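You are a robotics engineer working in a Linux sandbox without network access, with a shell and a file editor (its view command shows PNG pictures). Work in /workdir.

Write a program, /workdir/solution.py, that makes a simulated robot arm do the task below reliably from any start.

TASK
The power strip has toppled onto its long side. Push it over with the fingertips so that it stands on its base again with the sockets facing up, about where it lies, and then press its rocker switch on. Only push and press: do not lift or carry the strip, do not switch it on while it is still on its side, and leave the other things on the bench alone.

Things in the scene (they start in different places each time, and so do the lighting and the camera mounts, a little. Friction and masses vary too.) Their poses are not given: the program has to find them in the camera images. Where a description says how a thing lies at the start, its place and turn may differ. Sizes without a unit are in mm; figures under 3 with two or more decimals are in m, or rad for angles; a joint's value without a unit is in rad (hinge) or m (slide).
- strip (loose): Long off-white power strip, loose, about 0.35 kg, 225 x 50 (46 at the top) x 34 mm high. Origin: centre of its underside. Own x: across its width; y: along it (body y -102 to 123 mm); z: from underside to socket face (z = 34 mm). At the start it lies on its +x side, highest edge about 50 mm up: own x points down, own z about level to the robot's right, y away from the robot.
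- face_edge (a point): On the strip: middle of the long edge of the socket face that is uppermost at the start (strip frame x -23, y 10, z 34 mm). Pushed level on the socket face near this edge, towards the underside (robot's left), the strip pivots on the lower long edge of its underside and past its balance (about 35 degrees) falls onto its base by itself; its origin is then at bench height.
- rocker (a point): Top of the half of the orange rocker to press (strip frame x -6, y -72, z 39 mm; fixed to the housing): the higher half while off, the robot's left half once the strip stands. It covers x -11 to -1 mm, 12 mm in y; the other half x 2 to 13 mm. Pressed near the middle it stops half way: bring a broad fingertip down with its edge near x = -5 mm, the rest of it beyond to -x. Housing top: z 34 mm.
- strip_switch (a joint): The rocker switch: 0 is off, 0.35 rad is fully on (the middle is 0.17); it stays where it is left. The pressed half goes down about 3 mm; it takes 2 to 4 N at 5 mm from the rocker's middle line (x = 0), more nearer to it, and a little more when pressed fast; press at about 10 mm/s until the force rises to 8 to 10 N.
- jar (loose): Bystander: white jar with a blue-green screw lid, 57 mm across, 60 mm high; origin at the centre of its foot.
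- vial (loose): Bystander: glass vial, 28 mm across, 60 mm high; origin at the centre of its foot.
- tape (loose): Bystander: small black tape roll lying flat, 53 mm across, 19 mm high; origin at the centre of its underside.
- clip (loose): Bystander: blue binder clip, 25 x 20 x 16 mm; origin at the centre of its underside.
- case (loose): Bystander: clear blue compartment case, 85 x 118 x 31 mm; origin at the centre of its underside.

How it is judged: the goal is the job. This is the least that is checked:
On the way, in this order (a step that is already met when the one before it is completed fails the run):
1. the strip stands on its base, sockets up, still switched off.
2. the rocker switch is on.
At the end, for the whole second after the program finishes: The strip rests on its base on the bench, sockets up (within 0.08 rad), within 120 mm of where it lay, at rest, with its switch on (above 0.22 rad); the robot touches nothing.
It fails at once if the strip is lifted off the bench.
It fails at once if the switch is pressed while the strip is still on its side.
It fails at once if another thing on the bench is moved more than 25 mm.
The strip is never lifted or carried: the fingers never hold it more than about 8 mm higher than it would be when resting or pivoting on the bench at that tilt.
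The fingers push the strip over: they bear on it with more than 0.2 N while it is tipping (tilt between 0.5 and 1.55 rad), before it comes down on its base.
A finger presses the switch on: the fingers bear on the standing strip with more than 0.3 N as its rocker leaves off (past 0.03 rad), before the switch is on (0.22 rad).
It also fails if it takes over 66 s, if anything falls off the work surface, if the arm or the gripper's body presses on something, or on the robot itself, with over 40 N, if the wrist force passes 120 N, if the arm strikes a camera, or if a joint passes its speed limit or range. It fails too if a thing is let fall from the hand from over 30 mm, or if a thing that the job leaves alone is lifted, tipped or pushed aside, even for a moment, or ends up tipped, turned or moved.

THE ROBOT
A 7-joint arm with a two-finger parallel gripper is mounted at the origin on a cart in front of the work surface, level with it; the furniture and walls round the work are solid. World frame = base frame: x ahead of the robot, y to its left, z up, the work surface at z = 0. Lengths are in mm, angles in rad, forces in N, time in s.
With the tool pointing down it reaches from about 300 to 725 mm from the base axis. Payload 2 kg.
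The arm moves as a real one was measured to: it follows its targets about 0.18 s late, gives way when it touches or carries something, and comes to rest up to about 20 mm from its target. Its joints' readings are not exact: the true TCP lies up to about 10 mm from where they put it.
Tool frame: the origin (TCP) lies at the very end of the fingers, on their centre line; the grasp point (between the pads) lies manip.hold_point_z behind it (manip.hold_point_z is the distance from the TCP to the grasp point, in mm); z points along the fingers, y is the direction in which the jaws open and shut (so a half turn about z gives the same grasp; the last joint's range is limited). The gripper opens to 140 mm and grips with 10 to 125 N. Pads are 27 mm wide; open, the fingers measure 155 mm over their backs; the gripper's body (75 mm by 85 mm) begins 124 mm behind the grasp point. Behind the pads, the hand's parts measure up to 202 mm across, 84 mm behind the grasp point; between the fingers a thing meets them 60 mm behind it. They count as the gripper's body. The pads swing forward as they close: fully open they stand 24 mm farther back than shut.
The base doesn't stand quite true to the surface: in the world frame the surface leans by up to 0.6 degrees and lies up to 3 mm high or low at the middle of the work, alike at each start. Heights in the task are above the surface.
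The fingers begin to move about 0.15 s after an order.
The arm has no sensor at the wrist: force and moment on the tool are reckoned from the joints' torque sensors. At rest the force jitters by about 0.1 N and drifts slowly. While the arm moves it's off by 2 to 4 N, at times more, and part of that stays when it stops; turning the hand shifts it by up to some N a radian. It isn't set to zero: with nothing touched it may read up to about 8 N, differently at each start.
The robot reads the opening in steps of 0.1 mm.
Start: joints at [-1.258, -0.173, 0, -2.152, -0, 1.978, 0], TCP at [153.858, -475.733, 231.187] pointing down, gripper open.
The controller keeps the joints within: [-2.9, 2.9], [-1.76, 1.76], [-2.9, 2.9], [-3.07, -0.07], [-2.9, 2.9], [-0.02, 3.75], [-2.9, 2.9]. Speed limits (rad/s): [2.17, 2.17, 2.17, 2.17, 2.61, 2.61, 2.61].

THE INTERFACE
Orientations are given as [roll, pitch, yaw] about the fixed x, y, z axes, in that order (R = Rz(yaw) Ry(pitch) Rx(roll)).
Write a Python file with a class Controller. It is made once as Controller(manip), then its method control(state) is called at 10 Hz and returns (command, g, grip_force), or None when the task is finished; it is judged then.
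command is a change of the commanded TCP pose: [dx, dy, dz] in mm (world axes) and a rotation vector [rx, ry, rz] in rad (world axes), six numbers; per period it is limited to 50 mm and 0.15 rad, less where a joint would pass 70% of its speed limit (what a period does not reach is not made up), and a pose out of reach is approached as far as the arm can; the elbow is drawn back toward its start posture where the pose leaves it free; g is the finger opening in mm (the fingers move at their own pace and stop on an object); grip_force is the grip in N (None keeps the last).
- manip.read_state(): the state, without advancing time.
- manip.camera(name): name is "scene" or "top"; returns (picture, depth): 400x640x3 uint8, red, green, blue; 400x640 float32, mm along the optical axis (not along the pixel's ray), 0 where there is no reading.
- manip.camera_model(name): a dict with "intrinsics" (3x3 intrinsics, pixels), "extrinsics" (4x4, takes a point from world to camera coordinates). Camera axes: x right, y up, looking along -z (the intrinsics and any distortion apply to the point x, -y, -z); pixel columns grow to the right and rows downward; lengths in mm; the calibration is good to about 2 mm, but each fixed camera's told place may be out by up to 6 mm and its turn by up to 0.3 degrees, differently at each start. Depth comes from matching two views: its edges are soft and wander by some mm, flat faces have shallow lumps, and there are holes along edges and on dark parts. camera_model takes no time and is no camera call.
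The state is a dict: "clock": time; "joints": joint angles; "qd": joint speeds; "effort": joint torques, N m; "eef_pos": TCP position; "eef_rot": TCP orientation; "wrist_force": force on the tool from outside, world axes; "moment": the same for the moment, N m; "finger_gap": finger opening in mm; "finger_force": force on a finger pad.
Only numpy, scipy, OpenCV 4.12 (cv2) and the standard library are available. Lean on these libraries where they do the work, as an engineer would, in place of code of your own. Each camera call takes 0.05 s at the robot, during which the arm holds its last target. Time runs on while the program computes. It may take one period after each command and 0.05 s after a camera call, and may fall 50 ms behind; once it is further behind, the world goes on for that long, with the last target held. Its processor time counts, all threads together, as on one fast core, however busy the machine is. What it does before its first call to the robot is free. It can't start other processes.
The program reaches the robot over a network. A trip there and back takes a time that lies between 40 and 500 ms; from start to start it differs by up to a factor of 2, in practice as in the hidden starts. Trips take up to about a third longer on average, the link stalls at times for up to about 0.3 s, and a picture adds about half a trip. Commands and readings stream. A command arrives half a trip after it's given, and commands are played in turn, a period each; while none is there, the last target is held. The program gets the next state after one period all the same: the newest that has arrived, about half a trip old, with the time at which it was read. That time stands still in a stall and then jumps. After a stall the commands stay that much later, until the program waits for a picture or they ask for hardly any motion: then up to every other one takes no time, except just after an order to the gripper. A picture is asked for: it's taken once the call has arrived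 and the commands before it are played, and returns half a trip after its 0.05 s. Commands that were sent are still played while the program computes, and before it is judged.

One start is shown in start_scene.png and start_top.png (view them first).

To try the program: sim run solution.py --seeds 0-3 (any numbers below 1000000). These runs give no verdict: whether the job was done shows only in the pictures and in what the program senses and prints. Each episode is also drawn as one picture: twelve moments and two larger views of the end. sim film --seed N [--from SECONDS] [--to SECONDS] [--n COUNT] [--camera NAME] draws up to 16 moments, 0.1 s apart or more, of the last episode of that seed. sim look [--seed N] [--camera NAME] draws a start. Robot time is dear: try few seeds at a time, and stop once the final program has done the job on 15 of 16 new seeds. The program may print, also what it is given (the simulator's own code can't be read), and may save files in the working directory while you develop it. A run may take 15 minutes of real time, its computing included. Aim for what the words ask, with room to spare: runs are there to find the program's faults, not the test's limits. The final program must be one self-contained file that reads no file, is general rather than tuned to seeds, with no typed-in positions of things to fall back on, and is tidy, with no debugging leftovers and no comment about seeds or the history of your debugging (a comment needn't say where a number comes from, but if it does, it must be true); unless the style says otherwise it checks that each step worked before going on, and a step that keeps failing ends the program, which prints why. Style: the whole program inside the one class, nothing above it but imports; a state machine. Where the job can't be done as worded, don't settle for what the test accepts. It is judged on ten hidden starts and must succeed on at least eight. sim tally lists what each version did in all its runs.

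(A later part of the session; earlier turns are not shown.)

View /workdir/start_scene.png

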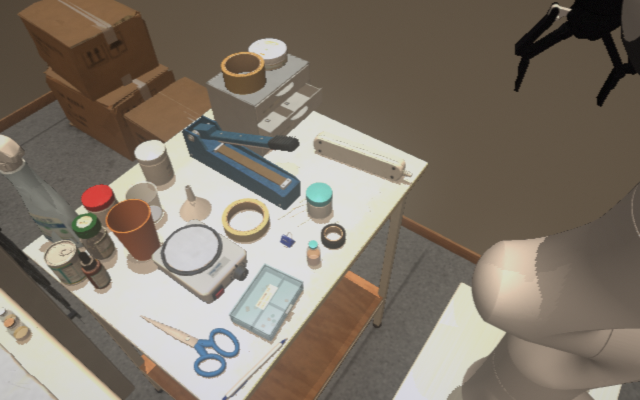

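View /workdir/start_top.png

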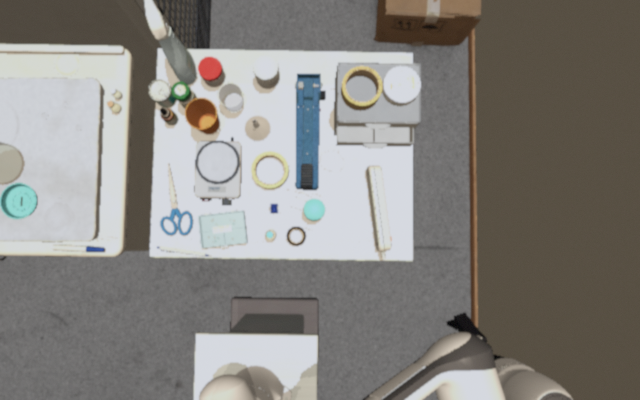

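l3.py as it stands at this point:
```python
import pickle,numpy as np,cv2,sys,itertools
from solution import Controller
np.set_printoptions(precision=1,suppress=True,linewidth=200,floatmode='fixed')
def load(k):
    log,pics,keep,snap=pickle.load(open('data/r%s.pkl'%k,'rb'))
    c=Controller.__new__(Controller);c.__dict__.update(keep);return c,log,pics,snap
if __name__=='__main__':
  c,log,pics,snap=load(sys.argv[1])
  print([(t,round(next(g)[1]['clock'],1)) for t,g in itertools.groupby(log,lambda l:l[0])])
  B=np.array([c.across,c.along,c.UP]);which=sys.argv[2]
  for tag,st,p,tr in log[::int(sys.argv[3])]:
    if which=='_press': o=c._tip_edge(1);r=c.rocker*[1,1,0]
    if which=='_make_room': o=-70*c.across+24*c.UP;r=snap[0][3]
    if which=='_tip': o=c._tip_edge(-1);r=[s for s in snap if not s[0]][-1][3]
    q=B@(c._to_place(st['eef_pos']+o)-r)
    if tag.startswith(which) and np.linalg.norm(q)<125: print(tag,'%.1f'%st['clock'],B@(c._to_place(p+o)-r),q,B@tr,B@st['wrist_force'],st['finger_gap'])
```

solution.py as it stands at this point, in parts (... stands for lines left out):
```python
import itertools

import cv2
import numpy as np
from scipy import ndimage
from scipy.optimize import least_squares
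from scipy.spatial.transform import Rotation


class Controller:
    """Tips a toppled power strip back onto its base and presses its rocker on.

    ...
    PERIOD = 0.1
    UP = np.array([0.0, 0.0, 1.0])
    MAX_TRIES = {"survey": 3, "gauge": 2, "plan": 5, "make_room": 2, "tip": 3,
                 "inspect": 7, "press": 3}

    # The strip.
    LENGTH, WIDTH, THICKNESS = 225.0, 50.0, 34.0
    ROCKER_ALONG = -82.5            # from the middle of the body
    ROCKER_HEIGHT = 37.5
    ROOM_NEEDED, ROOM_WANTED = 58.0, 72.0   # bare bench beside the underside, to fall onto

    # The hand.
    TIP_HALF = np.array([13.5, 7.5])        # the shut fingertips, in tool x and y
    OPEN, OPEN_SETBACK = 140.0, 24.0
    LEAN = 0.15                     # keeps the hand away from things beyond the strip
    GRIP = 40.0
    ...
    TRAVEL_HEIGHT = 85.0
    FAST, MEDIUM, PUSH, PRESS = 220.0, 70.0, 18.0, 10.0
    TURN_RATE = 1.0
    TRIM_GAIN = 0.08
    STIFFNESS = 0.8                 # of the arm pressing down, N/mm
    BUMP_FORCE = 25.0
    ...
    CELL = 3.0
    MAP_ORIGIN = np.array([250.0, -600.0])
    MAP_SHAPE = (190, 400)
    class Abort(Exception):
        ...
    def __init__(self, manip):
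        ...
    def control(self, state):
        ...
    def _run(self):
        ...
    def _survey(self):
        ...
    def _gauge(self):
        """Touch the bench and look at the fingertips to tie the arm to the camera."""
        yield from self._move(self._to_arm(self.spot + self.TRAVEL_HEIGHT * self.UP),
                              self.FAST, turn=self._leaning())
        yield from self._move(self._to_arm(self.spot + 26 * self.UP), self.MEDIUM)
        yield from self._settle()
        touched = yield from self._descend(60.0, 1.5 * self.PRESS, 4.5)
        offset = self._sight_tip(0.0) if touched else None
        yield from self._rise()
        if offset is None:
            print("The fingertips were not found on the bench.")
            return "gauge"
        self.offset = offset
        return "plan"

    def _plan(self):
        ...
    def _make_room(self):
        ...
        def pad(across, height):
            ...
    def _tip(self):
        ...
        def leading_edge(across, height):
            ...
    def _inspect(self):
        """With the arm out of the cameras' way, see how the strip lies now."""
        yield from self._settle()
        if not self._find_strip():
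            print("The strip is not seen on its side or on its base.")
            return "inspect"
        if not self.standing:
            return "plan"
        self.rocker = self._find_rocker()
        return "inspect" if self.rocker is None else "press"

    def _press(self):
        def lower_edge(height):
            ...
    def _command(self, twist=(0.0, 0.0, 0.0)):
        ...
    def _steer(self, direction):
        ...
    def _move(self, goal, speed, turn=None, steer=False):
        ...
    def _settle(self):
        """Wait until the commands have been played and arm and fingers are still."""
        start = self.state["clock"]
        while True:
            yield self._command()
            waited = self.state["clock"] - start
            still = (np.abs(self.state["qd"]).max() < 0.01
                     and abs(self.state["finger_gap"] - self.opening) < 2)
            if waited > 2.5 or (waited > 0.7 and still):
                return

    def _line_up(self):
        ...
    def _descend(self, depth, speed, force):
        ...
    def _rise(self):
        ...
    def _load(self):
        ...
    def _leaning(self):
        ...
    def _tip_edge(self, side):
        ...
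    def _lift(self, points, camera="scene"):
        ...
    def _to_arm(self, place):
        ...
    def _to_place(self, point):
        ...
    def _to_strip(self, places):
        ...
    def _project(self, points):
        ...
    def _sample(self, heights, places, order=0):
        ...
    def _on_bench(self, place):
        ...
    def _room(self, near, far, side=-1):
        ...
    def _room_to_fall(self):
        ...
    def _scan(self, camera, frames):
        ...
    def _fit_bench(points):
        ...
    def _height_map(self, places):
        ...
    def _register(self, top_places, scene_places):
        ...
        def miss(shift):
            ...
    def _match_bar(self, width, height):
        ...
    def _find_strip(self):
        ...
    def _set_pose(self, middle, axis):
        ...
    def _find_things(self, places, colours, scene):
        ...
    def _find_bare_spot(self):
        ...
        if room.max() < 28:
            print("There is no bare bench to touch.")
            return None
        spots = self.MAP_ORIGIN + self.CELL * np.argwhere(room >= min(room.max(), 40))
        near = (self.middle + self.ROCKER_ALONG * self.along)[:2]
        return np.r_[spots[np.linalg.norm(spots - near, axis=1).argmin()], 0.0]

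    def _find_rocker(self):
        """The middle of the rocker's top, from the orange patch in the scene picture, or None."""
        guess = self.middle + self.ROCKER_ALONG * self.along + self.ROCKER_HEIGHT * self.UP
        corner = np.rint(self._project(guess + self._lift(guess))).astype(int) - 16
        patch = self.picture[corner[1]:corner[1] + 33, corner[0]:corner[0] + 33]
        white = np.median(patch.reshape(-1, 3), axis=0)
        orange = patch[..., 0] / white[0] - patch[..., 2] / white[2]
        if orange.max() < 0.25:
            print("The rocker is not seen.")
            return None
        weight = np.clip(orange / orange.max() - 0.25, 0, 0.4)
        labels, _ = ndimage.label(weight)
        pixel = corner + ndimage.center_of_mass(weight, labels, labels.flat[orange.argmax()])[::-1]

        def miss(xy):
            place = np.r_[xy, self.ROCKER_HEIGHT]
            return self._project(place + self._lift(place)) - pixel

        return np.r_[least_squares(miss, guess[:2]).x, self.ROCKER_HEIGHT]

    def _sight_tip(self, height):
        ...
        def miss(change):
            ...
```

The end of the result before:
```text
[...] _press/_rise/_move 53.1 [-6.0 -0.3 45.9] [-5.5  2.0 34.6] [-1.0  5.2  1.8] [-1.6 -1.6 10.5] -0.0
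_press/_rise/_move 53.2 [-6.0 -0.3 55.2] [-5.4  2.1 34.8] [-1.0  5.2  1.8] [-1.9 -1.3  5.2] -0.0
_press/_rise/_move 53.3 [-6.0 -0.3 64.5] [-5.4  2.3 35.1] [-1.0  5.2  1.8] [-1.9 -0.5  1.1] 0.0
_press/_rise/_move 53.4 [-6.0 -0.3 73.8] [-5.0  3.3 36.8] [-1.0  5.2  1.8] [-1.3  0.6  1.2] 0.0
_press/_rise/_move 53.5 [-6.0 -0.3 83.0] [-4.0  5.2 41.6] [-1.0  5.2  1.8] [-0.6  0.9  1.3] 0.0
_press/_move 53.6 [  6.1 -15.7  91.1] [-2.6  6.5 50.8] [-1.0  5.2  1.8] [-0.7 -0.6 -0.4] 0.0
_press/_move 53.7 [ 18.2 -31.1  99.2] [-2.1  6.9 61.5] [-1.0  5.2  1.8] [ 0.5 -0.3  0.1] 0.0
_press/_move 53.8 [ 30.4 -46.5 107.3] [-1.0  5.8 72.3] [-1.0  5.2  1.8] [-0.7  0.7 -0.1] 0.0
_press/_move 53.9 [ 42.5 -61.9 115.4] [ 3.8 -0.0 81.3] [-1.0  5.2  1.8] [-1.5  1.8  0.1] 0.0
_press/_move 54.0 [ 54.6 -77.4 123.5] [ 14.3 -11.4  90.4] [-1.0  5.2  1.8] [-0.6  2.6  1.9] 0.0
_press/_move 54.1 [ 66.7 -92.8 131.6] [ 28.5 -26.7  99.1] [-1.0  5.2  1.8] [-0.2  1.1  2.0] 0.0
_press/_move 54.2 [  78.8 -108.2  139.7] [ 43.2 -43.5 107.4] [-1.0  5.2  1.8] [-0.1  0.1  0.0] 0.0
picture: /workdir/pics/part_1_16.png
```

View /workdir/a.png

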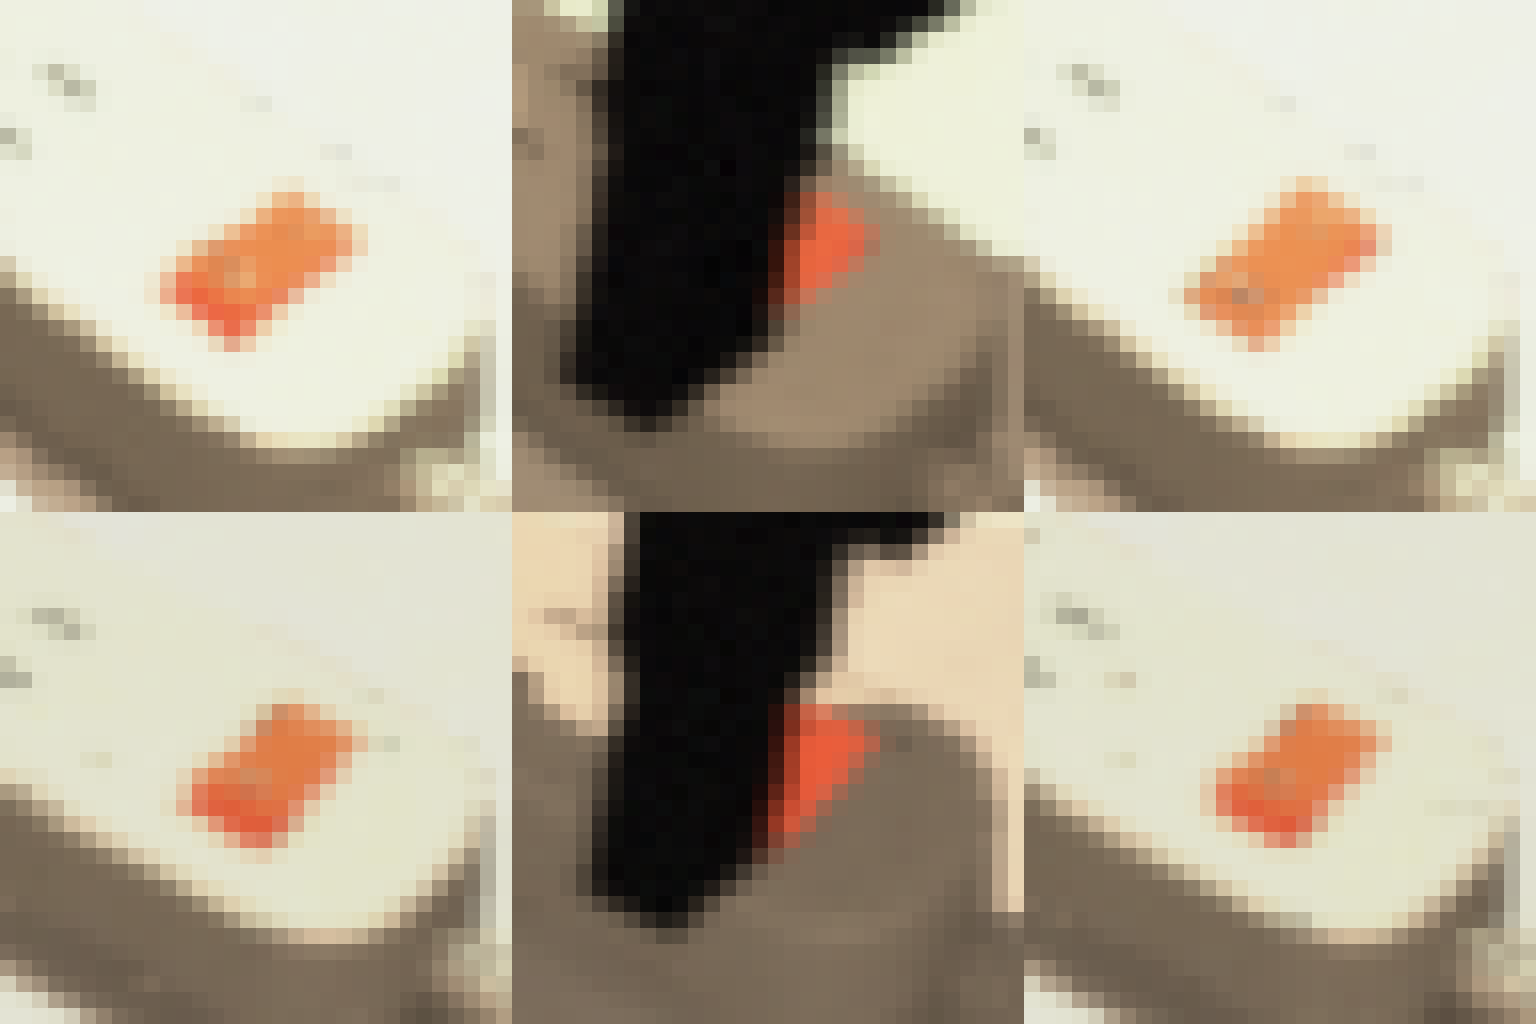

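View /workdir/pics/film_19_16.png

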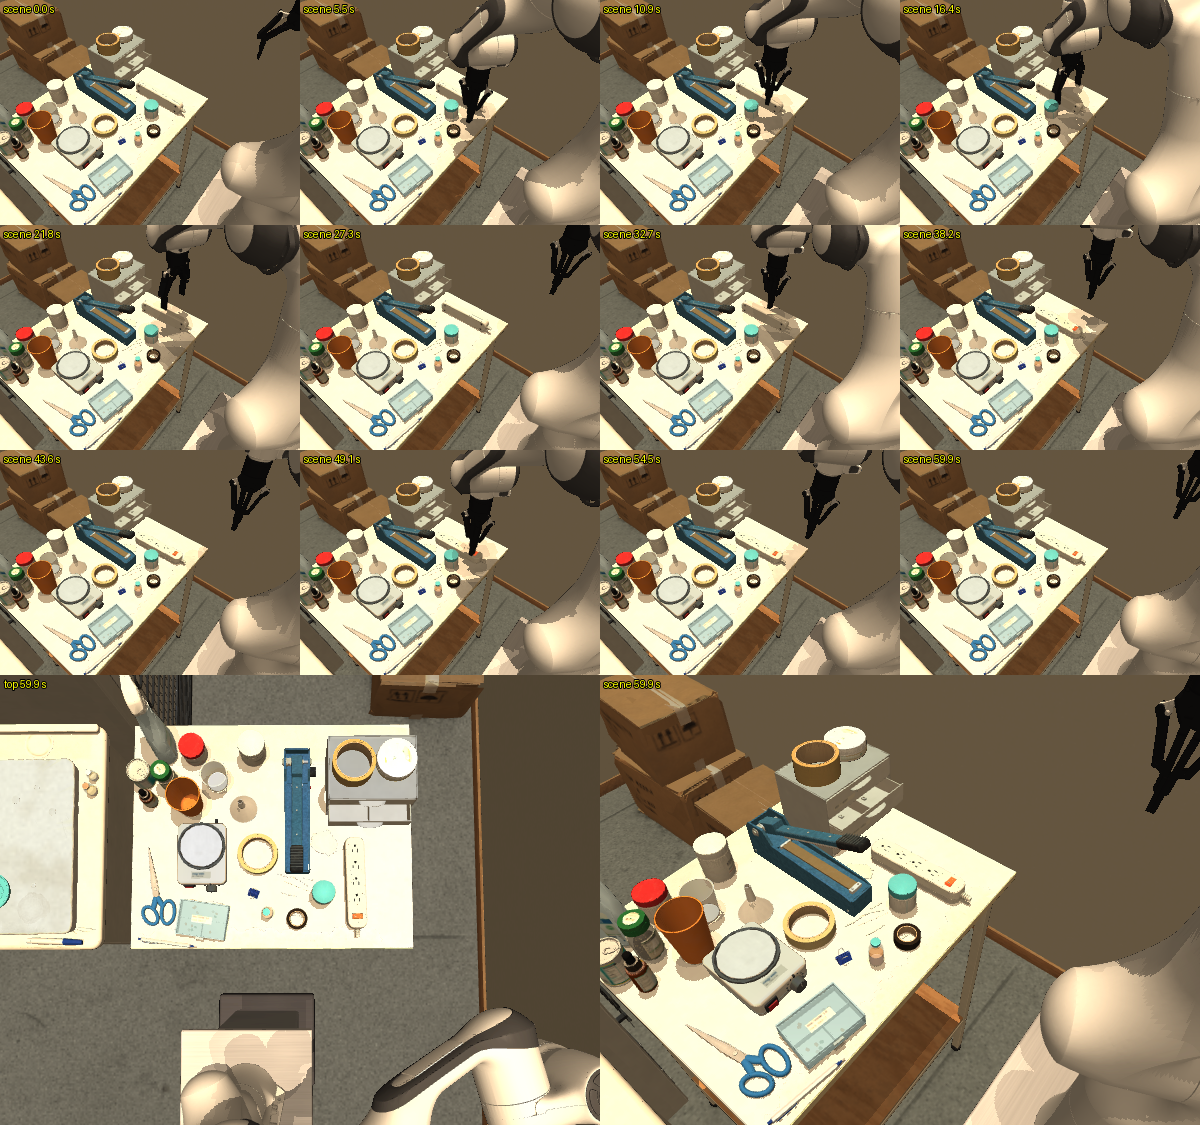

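```bash
cd /workdir; python3 l3.py 30508 _press 1 | grep descend | tail -32; cat > l4.py <<'E'
from l3 import *
from scipy.spatial.transform import Rotation as Rot
T=[]
def box(a,c,P,u,v,col):
    uv=c._project(P)
    for i in range(8):
        for j in range(i):
            if bin(i^j).count('1')==1: cv2.line(a,*[tuple(((uv[k]-[u-16,v-16]+.5)*18).astype(int)) for k in(i,j)],col,1)
for k in sys.argv[1:]:
    c,log,pics,snap=load(k);u,v=np.rint(c._project(c.rocker+c._lift(c.rocker))).astype(int);r=[]
    sp=[p for p in pics if p[0]=='scene'];B=np.array([c.across,c.along,c.UP])
    for p in sp[-3:]:
        a=cv2.resize(p[3][0][v-16:v+16,u-16:u+16,::-1],None,fx=18,fy=18,interpolation=cv2.INTER_CUBIC)
        P=np.array(list(itertools.product((-12,12),(-6,6),(-3.5,0))))@B+c.rocker;box(a,c,P+c._lift(P),u,v,(255,0,0))
        if p is sp[-2]:
            st=p[2];box(a,c,Rot.from_euler('xyz',st['eef_rot']).apply(np.array(list(itertools.product((-13.5,13.5),(-7.5,7.5),(0,-60)))))+st['eef_pos']+c.offset,u,v,(0,255,0))
        r.append(a)
    T.append(np.hstack(r))
cv2.imwrite('a.png',np.vstack(T))
E
python3 l4.py 30508 26876
```

View /workdir/a.png

```text
_press/_descend 50.3 [-6.0 -0.0 50.0] [-6.7 -2.0 57.4] [1.5 7.4 2.7] [4.8 0.6 1.4] 0.0
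_press/_descend 50.4 [-6.0 -0.0 49.0] [-6.6 -1.9 56.3] [1.6 7.5 2.7] [4.6 0.7 1.8] 0.0
_press/_descend 50.5 [-6.0 -0.0 48.0] [-6.5 -1.7 55.4] [1.6 7.7 2.7] [3.5 1.7 1.4] 0.0
_press/_descend 50.6 [-6.0 -0.0 47.0] [-6.5 -1.5 54.4] [1.7 7.8 2.7] [3.7 1.5 0.9] 0.0
_press/_descend 50.7 [-6.0 -0.0 46.0] [-6.4 -1.4 53.4] [1.7 7.9 2.7] [2.8 1.6 0.1] 0.0
_press/_descend 50.8 [-6.0 -0.0 45.0] [-6.3 -1.2 52.4] [1.7 8.0 2.7] [ 3.0  1.7 -0.6] 0.0
_press/_descend 50.9 [-6.0 -0.0 44.0] [-6.2 -1.1 51.4] [1.7 8.1 2.7] [ 3.7  1.5 -0.8] 0.0
_press/_descend 51.0 [-6.0 -0.0 43.0] [-6.1 -0.9 50.4] [1.7 8.1 2.7] [ 3.0  1.3 -0.9] 0.0
_press/_descend 51.1 [-6.0 -0.0 42.0] [-6.0 -0.8 49.5] [1.7 8.2 2.7] [ 3.4  1.7 -1.2] 0.0
_press/_descend 51.2 [-6.0 -0.0 41.0] [-5.9 -0.6 48.4] [1.7 8.3 2.7] [ 3.5  2.0 -0.7] 0.0
_press/_descend 51.3 [-6.0 -0.0 40.0] [-5.9 -0.5 47.4] [1.7 8.3 2.7] [ 3.6  1.8 -0.8] 0.0
_press/_descend 51.4 [-6.0 -0.0 39.0] [-5.8 -0.4 46.5] [1.7 8.3 2.7] [ 3.5  1.7 -0.9] 0.0
_press/_descend 51.5 [-6.0 -0.0 38.0] [-5.7 -0.3 45.6] [1.7 8.4 2.7] [ 3.0  1.4 -1.1] 0.0
_press/_descend 51.6 [-6.0 -0.0 37.0] [-5.7 -0.2 44.6] [1.7 8.4 2.7] [ 2.8  1.3 -0.7] 0.0
_press/_descend 51.7 [-6.0 -0.0 36.0] [-5.6 -0.0 43.6] [1.6 8.4 2.7] [2.5 2.1 0.3] 0.0
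_press/_descend 51.8 [-6.0 -0.0 35.0] [-5.5  0.1 42.7] [1.6 8.4 2.7] [ 2.5  2.1 -0.2] 0.0
_press/_descend 51.9 [-6.0 -0.0 34.0] [-5.4  0.2 41.7] [1.5 8.3 2.7] [2.2 1.8 0.2] 0.0
_press/_descend 52.0 [-6.0 -0.0 33.0] [-5.4  0.3 40.8] [1.5 8.3 2.7] [2.6 1.1 0.2] 0.0
_press/_descend 52.1 [-6.0 -0.0 32.0] [-5.3  0.4 39.8] [1.4 8.3 2.7] [2.5 1.0 0.1] 0.0
_press/_descend 52.2 [-6.0 -0.0 31.0] [-5.6  0.5 39.2] [1.4 8.3 2.7] [2.7 0.5 1.5] -0.0
_press/_descend 52.3 [-6.0 -0.0 30.0] [-5.7  0.4 38.9] [1.4 8.2 2.7] [2.9 0.6 1.6] -0.0
_press/_descend 52.4 [-6.0 -0.0 29.0] [-5.9  0.5 38.5] [1.4 8.2 2.7] [3.0 0.6 1.4] -0.0
_press/_descend 52.5 [-6.0 -0.0 28.0] [-6.2  0.5 37.9] [1.4 8.1 2.7] [3.3 1.1 0.9] -0.0
_press/_descend 52.6 [-6.0 -0.0 27.0] [-6.7  0.5 37.1] [1.4 8.1 2.7] [3.1 0.8 1.6] -0.0
_press/_descend 52.7 [-6.0 -0.0 26.0] [-7.0  0.5 36.2] [1.5 8.1 2.7] [2.6 0.6 1.3] -0.0
_press/_descend/_settle 52.8 [-6.0 -0.0 26.0] [-7.2  0.6 35.6] [1.5 8.1 2.7] [ 2.7 -0.4  5.3] -0.0
_press/_descend/_settle 52.9 [-6.0 -0.0 26.0] [-7.2  0.6 35.6] [1.5 8.1 2.7] [ 2.6 -0.3  5.4] -0.0
_press/_descend/_settle 53.0 [-6.0 -0.0 26.0] [-7.2  0.6 35.6] [1.5 8.1 2.7] [ 2.4 -0.4  5.4] -0.0
_press/_descend/_settle 53.1 [-6.0 -0.0 26.0] [-7.2  0.6 35.6] [1.5 8.1 2.7] [ 2.5 -0.4  5.4] -0.0
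_press/_descend/_settle 53.2 [-6.0 -0.0 26.0] [-7.2  0.6 35.6] [1.5 8.1 2.7] [ 2.4 -0.3  5.5] -0.0
_press/_descend/_settle 53.3 [-6.0 -0.0 26.0] [-7.2  0.6 35.6] [1.5 8.1 2.7] [ 2.5 -0.4  5.6] -0.0
_press/_descend/_settle 53.4 [-6.0 -0.0 26.0] [-7.2  0.6 35.6] [1.5 8.1 2.7] [ 2.4 -0.3  5.6] -0.0
```

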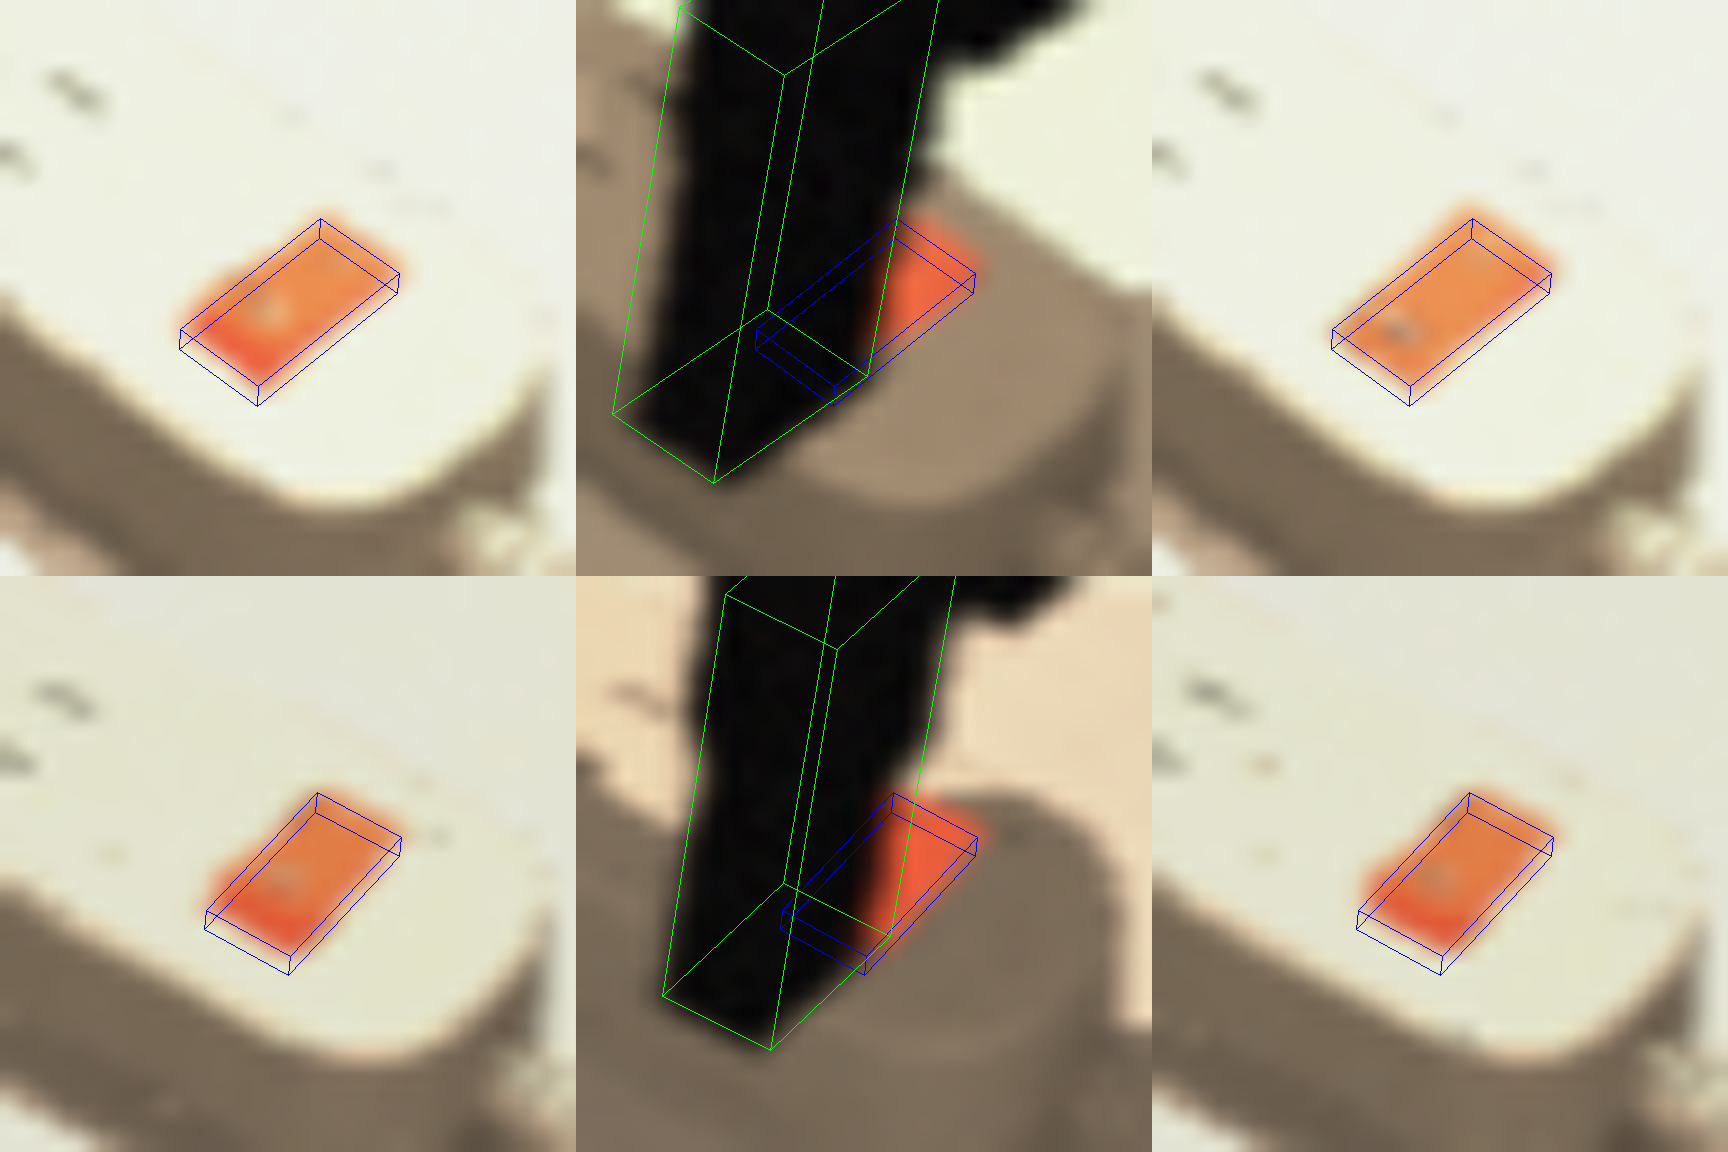

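```bash
cd /workdir; cat > l5.py <<'E'
from l3 import *
from scipy.spatial.transform import Rotation as Rot
from scipy import ndimage,optimize
items=[]
log,pics=pickle.load(open('old/e1.pkl','rb'))
for st,d in pics:
    c=Controller.__new__(Controller);c.models={'scene':d['scene'][1]};items.append((c,st,d['scene'][0][0],np.array([0.2,5.2,-7.1])))
for k in sys.argv[1:]:
    c,log,pics,snap=load(k);p=[p for p in pics if p[1].startswith('_gauge')][0];items.append((c,p[2],p[3][0],c.offset))
T=[];Z=8;H=18
for c,st,im,off in items:
    R=Rot.from_euler('xyz',st['eef_rot']);t=c._project(st['eef_pos']+off);cn=np.rint(t).astype(int)-H
    g=im[cn[1]:cn[1]+2*H,cn[0]:cn[0]+2*H].mean(2);bl=np.percentile(g,3);be=np.maximum(ndimage.maximum_filter(g,5),bl+40);dk=(be-g)/(be-bl)
    yy,xx=np.mgrid[:2*H,:2*H];m=(np.hypot(xx-H,yy-H)<11)&(ndimage.minimum_filter(g,5)<bl+10)
    def poly(p):
        P=np.array([[a*w/2,b*th/2,z] for z,w,th in((0,p[2],p[3]),(-40,p[4],p[3])) for a in(-1,1) for b in(-1,1)])
        return cv2.convexHull((c._project(R.apply(P)+st['eef_pos']+off)-cn+p[:2]).astype('f4'))
    def res(p):
        h=poly(p);sd=np.array([cv2.pointPolygonTest(h,(float(x),float(y)),True) for x,y in zip(xx[m],yy[m])])
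        from scipy.special import ndtr
        return ndtr(sd/p[5])-dk[m]
    r=optimize.least_squares(res,[0.1,0.1,24,15,26,.7],jac=lambda p:optimize.approx_fprime(p,res,0.02),loss='soft_l1',f_scale=.1);print(r.x,np.std(r.fun).round(3))
    a=cv2.resize(im[cn[1]:cn[1]+2*H,cn[0]:cn[0]+2*H,::-1],None,fx=10,fy=10,interpolation=cv2.INTER_CUBIC)
    cv2.polylines(a,[((poly(r.x)+.5)*10).astype('i4')],True,(0,255,0));T.append(a)
cv2.imwrite('a.png',np.hstack(T))
E
python3 l5.py 30508 26876
```

View /workdir/a.png

```text
[-0.2  0.6 25.9 13.2 26.4  0.8] 0.049
[-0.3  0.6 25.4 14.3 22.1  0.8] 0.067
[-0.3  0.8 24.6 14.2 20.6  0.8] 0.057
[-0.1  0.4 24.9 13.6 25.7  0.8] 0.039
[-0.2  0.6 27.3 13.0 27.0  0.9] 0.077
```

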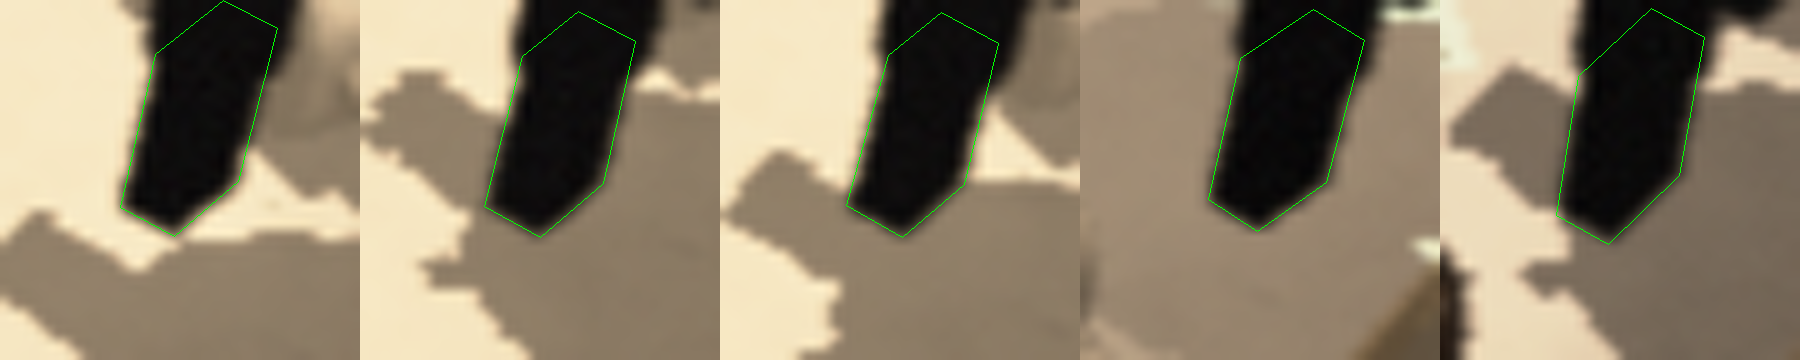

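```bash
cd /workdir; sed -e 's/\.mean(2);bl=np.percentile(g,3);be=np.maximum(ndimage.maximum_filter(g,5),bl+40)/.mean(2);g=255*(g\/255)**2.2;bl=np.percentile(g,3);be=np.maximum(ndimage.maximum_filter(g,5),bl+10)/; s/<bl+10)$/<bl+2)/; s/<11)/<9)/' l5.py > l6.py; python3 l6.py 30508 26876
cat > l7.py <<'E'
from l3 import *
from scipy.spatial.transform import Rotation as Rot
from scipy import ndimage,optimize
Z=8;H=12
def cover(c,solids,cn,blur):
    a=np.zeros((2*H*Z,)*2,'u1')
    for P in solids:
        cv2.fillConvexPoly(a,cv2.convexHull(np.rint(((c._project(P)-cn+.5)*Z-.5)*16).astype('i4')),255,cv2.LINE_AA,4)
    return cv2.resize(cv2.GaussianBlur(a.astype('f4')/255,None,blur*Z),(2*H,2*H),interpolation=cv2.INTER_AREA)
def rocker(c,xy,ang,w,bot,top=3.5):
    B=np.array([c.across,c.along,c.UP]);out=[]
    for sd,t in((1,-ang),(-1,.35-ang)):
        P=np.array(list(itertools.product((0,13*sd),(-w,w),(bot,top))));P=Rot.from_rotvec([0,t,0]).apply(P)+[0,0,33]
        P=P@B+np.r_[xy,0];out.append(P+c._lift(P))
    return out
T=[]
for k in sys.argv[1:]:
    c,log,pics,snap=load(k);cn=np.rint(c._project(c.rocker+c._lift(c.rocker))).astype(int)-H
    sp=[p for p in pics if p[0]=='scene']
    for p in (sp[-3],sp[-1]):
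        im=p[3][0][cn[1]:cn[1]+2*H,cn[0]:cn[0]+2*H].astype(float);wh=np.median(im.reshape(-1,3),0)
        o=im[...,0]/wh[0]-im[...,2]/wh[2];o=np.clip(o/np.median(o[o>.6*o.max()]),0,1)
        f=lambda q:(cover(c,rocker(c,c.rocker[:2]+q[:2],q[2]/20,q[3],q[4]),cn,q[5]/2)-o).ravel()
        r=optimize.least_squares(f,[0,0,3,6,0,1.2],jac=lambda q:optimize.approx_fprime(q,f,.2),loss='soft_l1',f_scale=.2)
        print(k,'across %.2f along %.2f ang %.2f'%(r.x[:2]@c.across[:2],r.x[:2]@c.along[:2],r.x[2]/20),r.x[3:],r.cost)
        T.append(cv2.resize(np.vstack([o,r.fun.reshape(o.shape)+o,r.fun.reshape(o.shape)+.5]),None,fx=12,fy=12,interpolation=0)*255)
cv2.imwrite('a.png',np.hstack(T))
E
python3 l7.py 30508 26876
```

View /workdir/a.png

```text
[-0.2  0.7 27.3 14.5 29.5  0.6] 0.051
[-0.4  0.8 26.2 15.5 25.3  0.7] 0.087
[-0.4  0.9 25.9 15.9 19.9  0.6] 0.072
[-0.1  0.5 26.5 15.0 26.5  0.6] 0.044
[-0.4  0.9 30.2 14.3 23.9  0.7] 0.089
30508 across -2.15 along -1.12 ang 0.08 [5.5 7.4 1.0] 2.0327387129530368
30508 across 0.29 along -0.06 ang 0.28 [6.7 3.6 0.9] 2.1926374474681745
26876 across -2.63 along -0.91 ang 0.07 [5.6 7.6 1.0] 1.8006890849334327
26876 across 0.77 along 0.78 ang 0.03 [5.7 0.1 1.0] 1.8422668469082515
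[ WARN:0@0.442] global loadsave.cpp:1063 imwrite_ Unsupported depth image for selected encoder is fallbacked to CV_8U.
```

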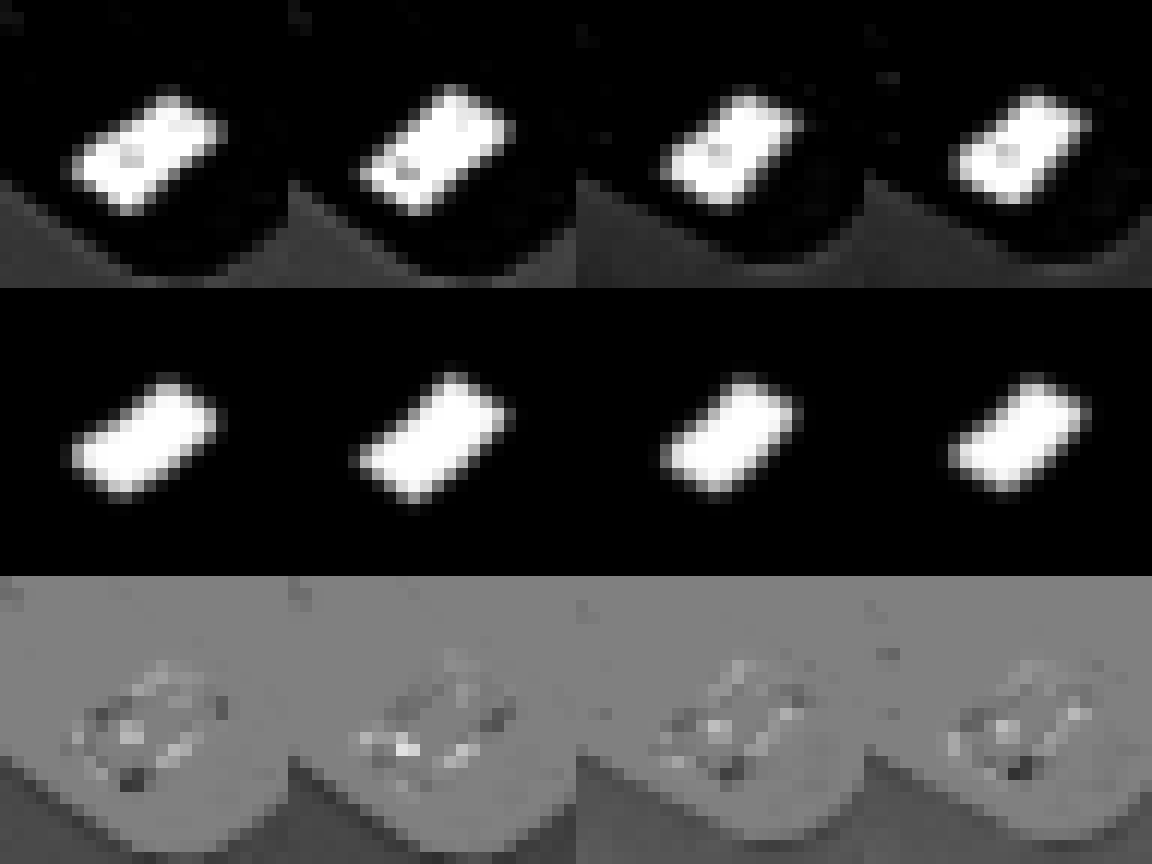

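```bash
cd /workdir; python3 - <<'E'
s=open('solution.py').read()
a=s.index('    def _find_rocker(self):')
s=s[:a]+'''    def _patch(self, picture, point, half):
        """The corner pixel, and the linear light, of a square of a scene picture round a point."""
        left, top = corner = np.rint(self._project(point)).astype(int) - half
        return corner, (picture[top:top + 2 * half, left:left + 2 * half] / 255.0) ** 2.2

    def _draw(self, solids, corner, size):
        """How much of each pixel of a patch some convex solids would cover."""
        zoom = 8
        canvas = np.zeros((size * zoom, size * zoom), np.uint8)
        for solid in solids:
            pixels = np.rint(16 * ((self._project(solid) - corner + 0.5) * zoom - 0.5))
            cv2.fillConvexPoly(canvas, cv2.convexHull(pixels.astype(np.int32)), 255, cv2.LINE_AA, 4)
        canvas = cv2.GaussianBlur(canvas.astype(np.float32) / 255, None, 0.5 * zoom)
        return cv2.resize(canvas, (size, size), interpolation=cv2.INTER_AREA)

    @staticmethod
    def _fit(miss, start, step):
        """Robust least squares with finite steps big enough for drawn outlines."""
        return least_squares(miss, start, jac=lambda x: approx_fprime(x, miss, step),
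                             loss="soft_l1", f_scale=0.2, x_scale=step, max_nfev=15)

    def _rocker_solids(self, hinge, angle):
        """The rocker's two halves: each lies level when it is the one pressed down."""
        axes = np.array([self.across, self.along, self.UP])
        for side, tilt in ((1, -angle), (-1, self.SWITCH_TRAVEL - angle)):
            half = np.array(list(itertools.product((0, 13 * side), (-6, 6), (0, 3.5))))
            places = hinge + Rotation.from_rotvec([0, tilt, 0]).apply(half) @ axes
            yield places + self._lift(places)

    def _find_rocker(self, picture):
        """Fit the rocker to the orange patch in a scene picture; False if it is not made out."""
        guess = self.middle + self.ROCKER_ALONG * self.along + self.HINGE_HEIGHT * self.UP
        corner, light = self._patch(picture, guess + self._lift(guess), 16)
        light = light / np.median(light, axis=(0, 1))
        orange = (light[..., 0] - light[..., 2]) / np.maximum(light[..., 0], 0.1)
        labels, _ = ndimage.label(orange > 0.65)
        blob = labels == np.bincount(labels.ravel(), labels.ravel() > 0).argmax()
        if not 25 < blob.sum() < 200:
            return False
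        near = ndimage.binary_dilation(blob, iterations=2)
        cover = np.clip(orange / np.median(orange[blob]), 0, 1)

        def hinge(fit):
            return guess + fit[0] * self.across + fit[1] * self.along

        def centre_miss(fit):
            top = hinge(fit) + 3.5 * self.UP
            return self._project(top + self._lift(top)) - corner - ndimage.center_of_mass(blob)[::-1]

        def miss(fit):
            return (self._draw(self._rocker_solids(hinge(fit), fit[2]), corner, len(blob)) - cover)[near]

        start = np.r_[least_squares(centre_miss, np.zeros(2)).x, self.SWITCH_TRAVEL / 2]
        best = self._fit(miss, start, np.array([0.3, 0.3, 0.03]))
        self.dbg = cover, near, best.fun
        self.hinge, self.switch = hinge(best.x), best.x[2]
        return np.sqrt(np.mean(best.fun ** 2)) < 0.25

    def _sight_tip(self):
        """The arm-to-camera offset that puts the fingertips, resting on the bench, on their
        black outline in a scene picture; None if they are not made out."""
        picture, _ = self.manip.camera("scene")
        tcp = self.state["eef_pos"] + self.offset
        box = np.array(list(itertools.product((-1, 1), (-1, 1), (0, -60)))) * np.r_[self.TIP_HALF, 1]
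        box = tcp + Rotation.from_euler("xyz", self.state["eef_rot"]).apply(box)
        box -= (box - self._lift(box))[:, 2].min() * self.UP

        half, window = 24, 9
        corner, light = self._patch(picture, box[::2].mean(axis=0), half)
        light = light.mean(axis=2)
        black = np.percentile(light, 3)
        finger = light < black + 0.04 * np.percentile(light, 90)
        rim = ndimage.binary_dilation(finger, iterations=3)
        behind = light[tuple(ndimage.distance_transform_edt(rim, return_indices=True)[1])]
        cover = np.clip((behind - light) / (behind - black), 0, 1)

        template = self._draw([box], corner + half - window, 2 * window)
        match = cv2.matchTemplate(finger.astype(np.float32), template, cv2.TM_SQDIFF)
        left, top = cv2.minMaxLoc(match)[2]
        cut = np.s_[top:top + 2 * window, left:left + 2 * window]
        corner = corner + [left, top]
        seen = self._project(box[::2]).mean(axis=0) + np.array([left, top]) + window - half

        def moved(shift):
            return box + np.r_[shift, shift @ self.benches["scene"][:2]]

        def centre_miss(shift):
            return self._project(moved(shift)[::2]).mean(axis=0) - seen

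        def miss(shift):
            return (self._draw([moved(shift)], corner, 2 * window) - cover[cut])[rim[cut]]

        if finger[cut].sum() < 50:
            return None
        best = self._fit(miss, least_squares(centre_miss, np.zeros(2)).x, np.array([0.3, 0.3]))
        self.dbg = cover[cut], rim[cut], best.fun
        if np.sqrt(np.mean(best.fun ** 2)) > 0.25:
            return None
        return moved(best.x)[::2].mean(axis=0) - self.state["eef_pos"]
'''
s=s.replace("import least_squares","import approx_fprime, least_squares").replace("    ROCKER_HEIGHT = 37.5\n","    HINGE_HEIGHT, SWITCH_TRAVEL = 33.0, 0.35\n")
open('solution.py','w').write(s)
E
cat > l8.py <<'E'
from l3 import *
import time
class M:
    def camera(s,n): return s.p
T=[]
def show(c):
    cov,m,f=c.dbg;r=np.zeros(cov.shape);r[m]=f
    T.append(cv2.resize((np.vstack([cov,r+.5]).clip(0,1)*255).astype('u1'),(192,384),interpolation=0));return 'rms %.3f'%np.sqrt(np.mean(f**2))
for k in sys.argv[1:]:
    c,log,pics,snap=load(k);c.manip=M();sp=[p for p in pics if p[0]=='scene'];old=c.offset
    p=[p for p in pics if p[1].startswith('_gauge')][0];c.manip.p=p[3];c.state=p[2];c.offset=np.zeros(3)
    t=time.time();print(k,old,c._sight_tip(),show(c),'%.2f'%(time.time()-t))
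    for p in sp:
        if p[2]['eef_pos'][2]>150 and p is not sp[0]:
            t=time.time();ok=c._find_rocker(p[3][0])
            if ok: print('   ',p[1],c.hinge,'%.3f'%c.switch,show(c),'%.2f'%(time.time()-t),(c.hinge-c.rocker)@c.across if hasattr(c,'rocker') else '')
while len(T)%9:T.append(T[0]*0)
cv2.imwrite('a.png',np.vstack([np.hstack(T[i:i+9]) for i in range(0,len(T),9)]))
E
python3 l8.py 30508 26876
```

View /workdir/a.png

```text
30508 [ 1.2  5.3 -1.6] [ 0.7  6.2 -1.6] rms 0.046 0.01
    _inspect/_settle [ 426.1 -181.8   33.0] 0.080 rms 0.087 0.02 0.7043770025308183
    _press/_settle [ 426.1 -182.2   33.0] 0.180 rms 0.087 0.01 1.1653354950225772
26876 [-5.2 11.7 -3.6] [-5.6 13.1 -3.6] rms 0.104 0.01
    _inspect/_settle [ 423.0 -260.0   33.0] 0.080 rms 0.077 0.02 0.8040523029731484
    _press/_settle [ 423.0 -260.1   33.0] 0.054 rms 0.076 0.02 0.9576537370461109
```

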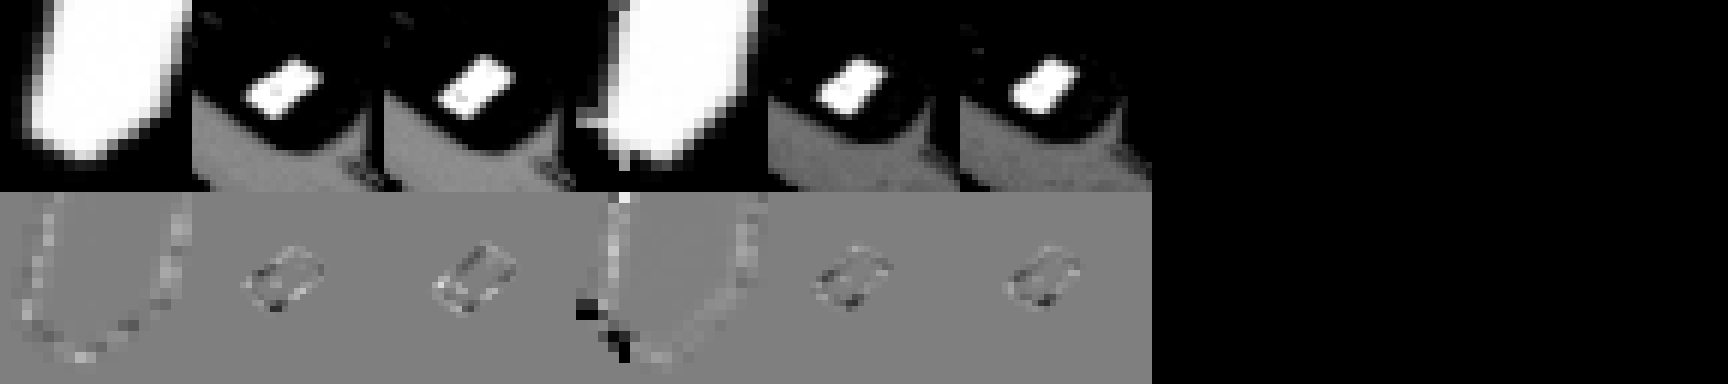

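```bash
cd /workdir; python3 - <<'E'
s=open('solution.py').read()
def rep(a,b):
    global s
    assert a in s,a
    s=s.replace(a,b)
rep("self._sight_tip(0.0)","self._sight_tip()")
rep("orange > 0.65","orange > 0.78")
rep('''        self.rocker = self._find_rocker()
        return "inspect" if self.rocker is None else "press"''','''        return "press" if self._find_rocker(self.picture) else "inspect"''')
rep('''            still = (np.abs(self.state["qd"]).max() < 0.01
                     and abs(self.state["finger_gap"] - self.opening) < 2)
''','''            still = (np.abs(self.state["qd"][:6]).max() < 0.015
                     and abs(self.state["finger_gap"] - self.opening) < 2)
''')
open('solution.py','w').write(s)
E
python3 mkdev.py; cat dev.py - > exp2.py <<'E'
    def _press(s):
        def le(x,h): return s._to_arm(s.hinge*[1,1,0]+x*s.across+h*s.UP)-s._tip_edge(1)
        yield from s._move(le(-8,90),s.FAST,s._leaning())
        for x in (-9,-7,-5,-3,-1,1,3,5):
            yield from s._move(le(x,70),100)
            yield from s._move(le(x,50),100)
            yield from s._line_up()
            n=len(s.log)
            yield from s._descend(35,10,5)
            B=np.array([s.across,s.along,s.UP])
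            q=np.array([np.r_[B@(s._to_place(l[1]['eef_pos']+s._tip_edge(1))-s.hinge*[1,1,0]),l[1]['wrist_force'][2]-s.free_force] for l in s.log[n:]])
            q=q[q[:,2]<43][:14]
            print(x,'t',s.state['clock'],'along %.1f'%q[-1,1]);print(np.array2string(q[:,[0,2,3]].T,precision=1,suppress_small=True,max_line_width=200))
            s.manip.camera('scene')
            if s.state['clock']>58: break
        return 'done'
E
sim run exp2.py --seeds 1
```

```text
seed 1: ran (63.94 s, 0.53 s of it while the program computed)
  peaks (forces smoothed over 0.04 s; joint_speed as a share of its limit): {'wrist_N': 9.05, 'joint_speed': 0.33}
  printed:
    strip t=0.1 False [ 495.1 -341.3    0. ] -0.358 pivot -17.3 room 118 
    strip t=22.4 True [ 510.7 -298.5    0. ] -0.359 pivot 28.3  moved -45.5 -0.3
    -9 t 31.6917 along 0.6
    [[-11.  -10.8 -10.7 -10.5 -10.3 -10.2 -10.1 -10.3 -10.4 -10.4 -10.4 -10.4 -10.4 -10.4]
     [ 42.2  41.3  40.3  39.3  38.3  37.4  36.5  35.6  34.7  34.4  34.4  34.4  34.4  34.4]
     [  1.    1.    0.9   0.4   0.1   0.5   1.2   0.9   0.7   3.2   3.1   3.4   3.9   4.5]]
    -7 t 36.475 along -3.9
    [[-7.3 -7.3 -7.4 -7.4 -7.4 -7.4 -7.3 -7.3 -7.3 -7.3 -7.4 -7.5 -7.7 -8.1]
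     [42.9 42.4 42.  41.5 41.1 40.8 40.4 40.1 39.7 39.4 39.4 39.2 38.8 38.2]
     [-0.9 -0.6 -0.2  0.   0.4  0.2 -0.2 -0.   0.2  1.1  1.4  1.4  1.4  1.9]]
    -5 t 41.75 along -2.3
    [[-5.3 -5.1 -5.  -4.8 -4.7 -4.7 -4.7 -4.7 -4.7 -4.7 -4.7 -4.7 -4.7 -4.7]
     [40.9 39.8 38.8 37.8 36.8 36.2 36.2 36.2 36.2 36.2 36.1 36.1 36.1 36. ]
     [ 0.3  0.6  0.9  0.4  0.7  3.8  3.9  3.9  3.7  4.6  5.1  5.8  6.5  7.2]]
    -3 t 47.0 along -3.0
    [[-3.3 -3.2 -3.1 -2.9 -2.8 -2.6 -2.6 -2.6 -2.6 -2.6 -2.6 -2.6 -2.6 -2.6]
     [42.1 41.  39.9 38.9 37.9 36.9 36.6 36.6 36.6 36.6 36.5 36.5 36.4 36.4]
     [-0.2 -0.4 -0.1  0.5  0.3 -0.3  3.   2.9  2.8  2.9  3.7  4.1  4.7  5.4]]
    -1 t 51.975 along -3.1
    [[-1.3 -1.2 -1.1 -0.9 -0.8 -0.6 -0.6 -0.6 -0.6 -0.6 -0.6 -0.6 -0.6 -0.6]
     [42.2 41.1 40.  38.9 38.  37.  36.8 36.8 36.8 36.8 36.7 36.6 36.6 36.6]
     [ 0.6  1.2  1.3  2.3  1.5  2.7  4.3  4.4  4.4  4.7  5.3  6.   6.4  6.3]]
    1 t 57.2417 along -3.3
    [[ 0.5  0.6  0.8  0.9  1.1  1.2  1.3  1.3  1.3  1.3  1.3  1.3  1.3  1.3]
     [42.2 41.  39.9 38.9 37.9 36.8 36.5 36.5 36.5 36.5 36.4 36.4 36.3 36.3]
     [-1.2 -1.4 -1.1 -1.2 -1.2 -0.6  2.5  2.2  2.2  2.5  3.1  3.9  4.5  5. ]]
    3 t 62.4083 along -3.2
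    [[ 2.7  2.8  3.   3.1  3.3  3.4  3.4  3.4  3.4  3.4  3.4  3.4  3.5  3.5]
     [42.6 41.3 40.2 39.1 38.1 37.6 37.6 37.6 37.6 37.5 37.4 37.4 37.3 37.2]
     [-0.2 -0.4 -0.  -0.8 -0.1  2.8  2.7  2.7  3.   3.7  4.4  5.1  5.9  4.1]]
    Done: the strip stands on its base and is switched on.
    key 30462 spot [ 448. -255.    0.] offset [-0.7  7.7 -7.9] {'survey': 1, 'gauge': 1, 'plan': 1, 'make_room': 0, 'tip': 1, 'inspect': 1, 'press': 1}
seed 1 drawn, picture: /workdir/pics/film_20_1.png
1 run
```

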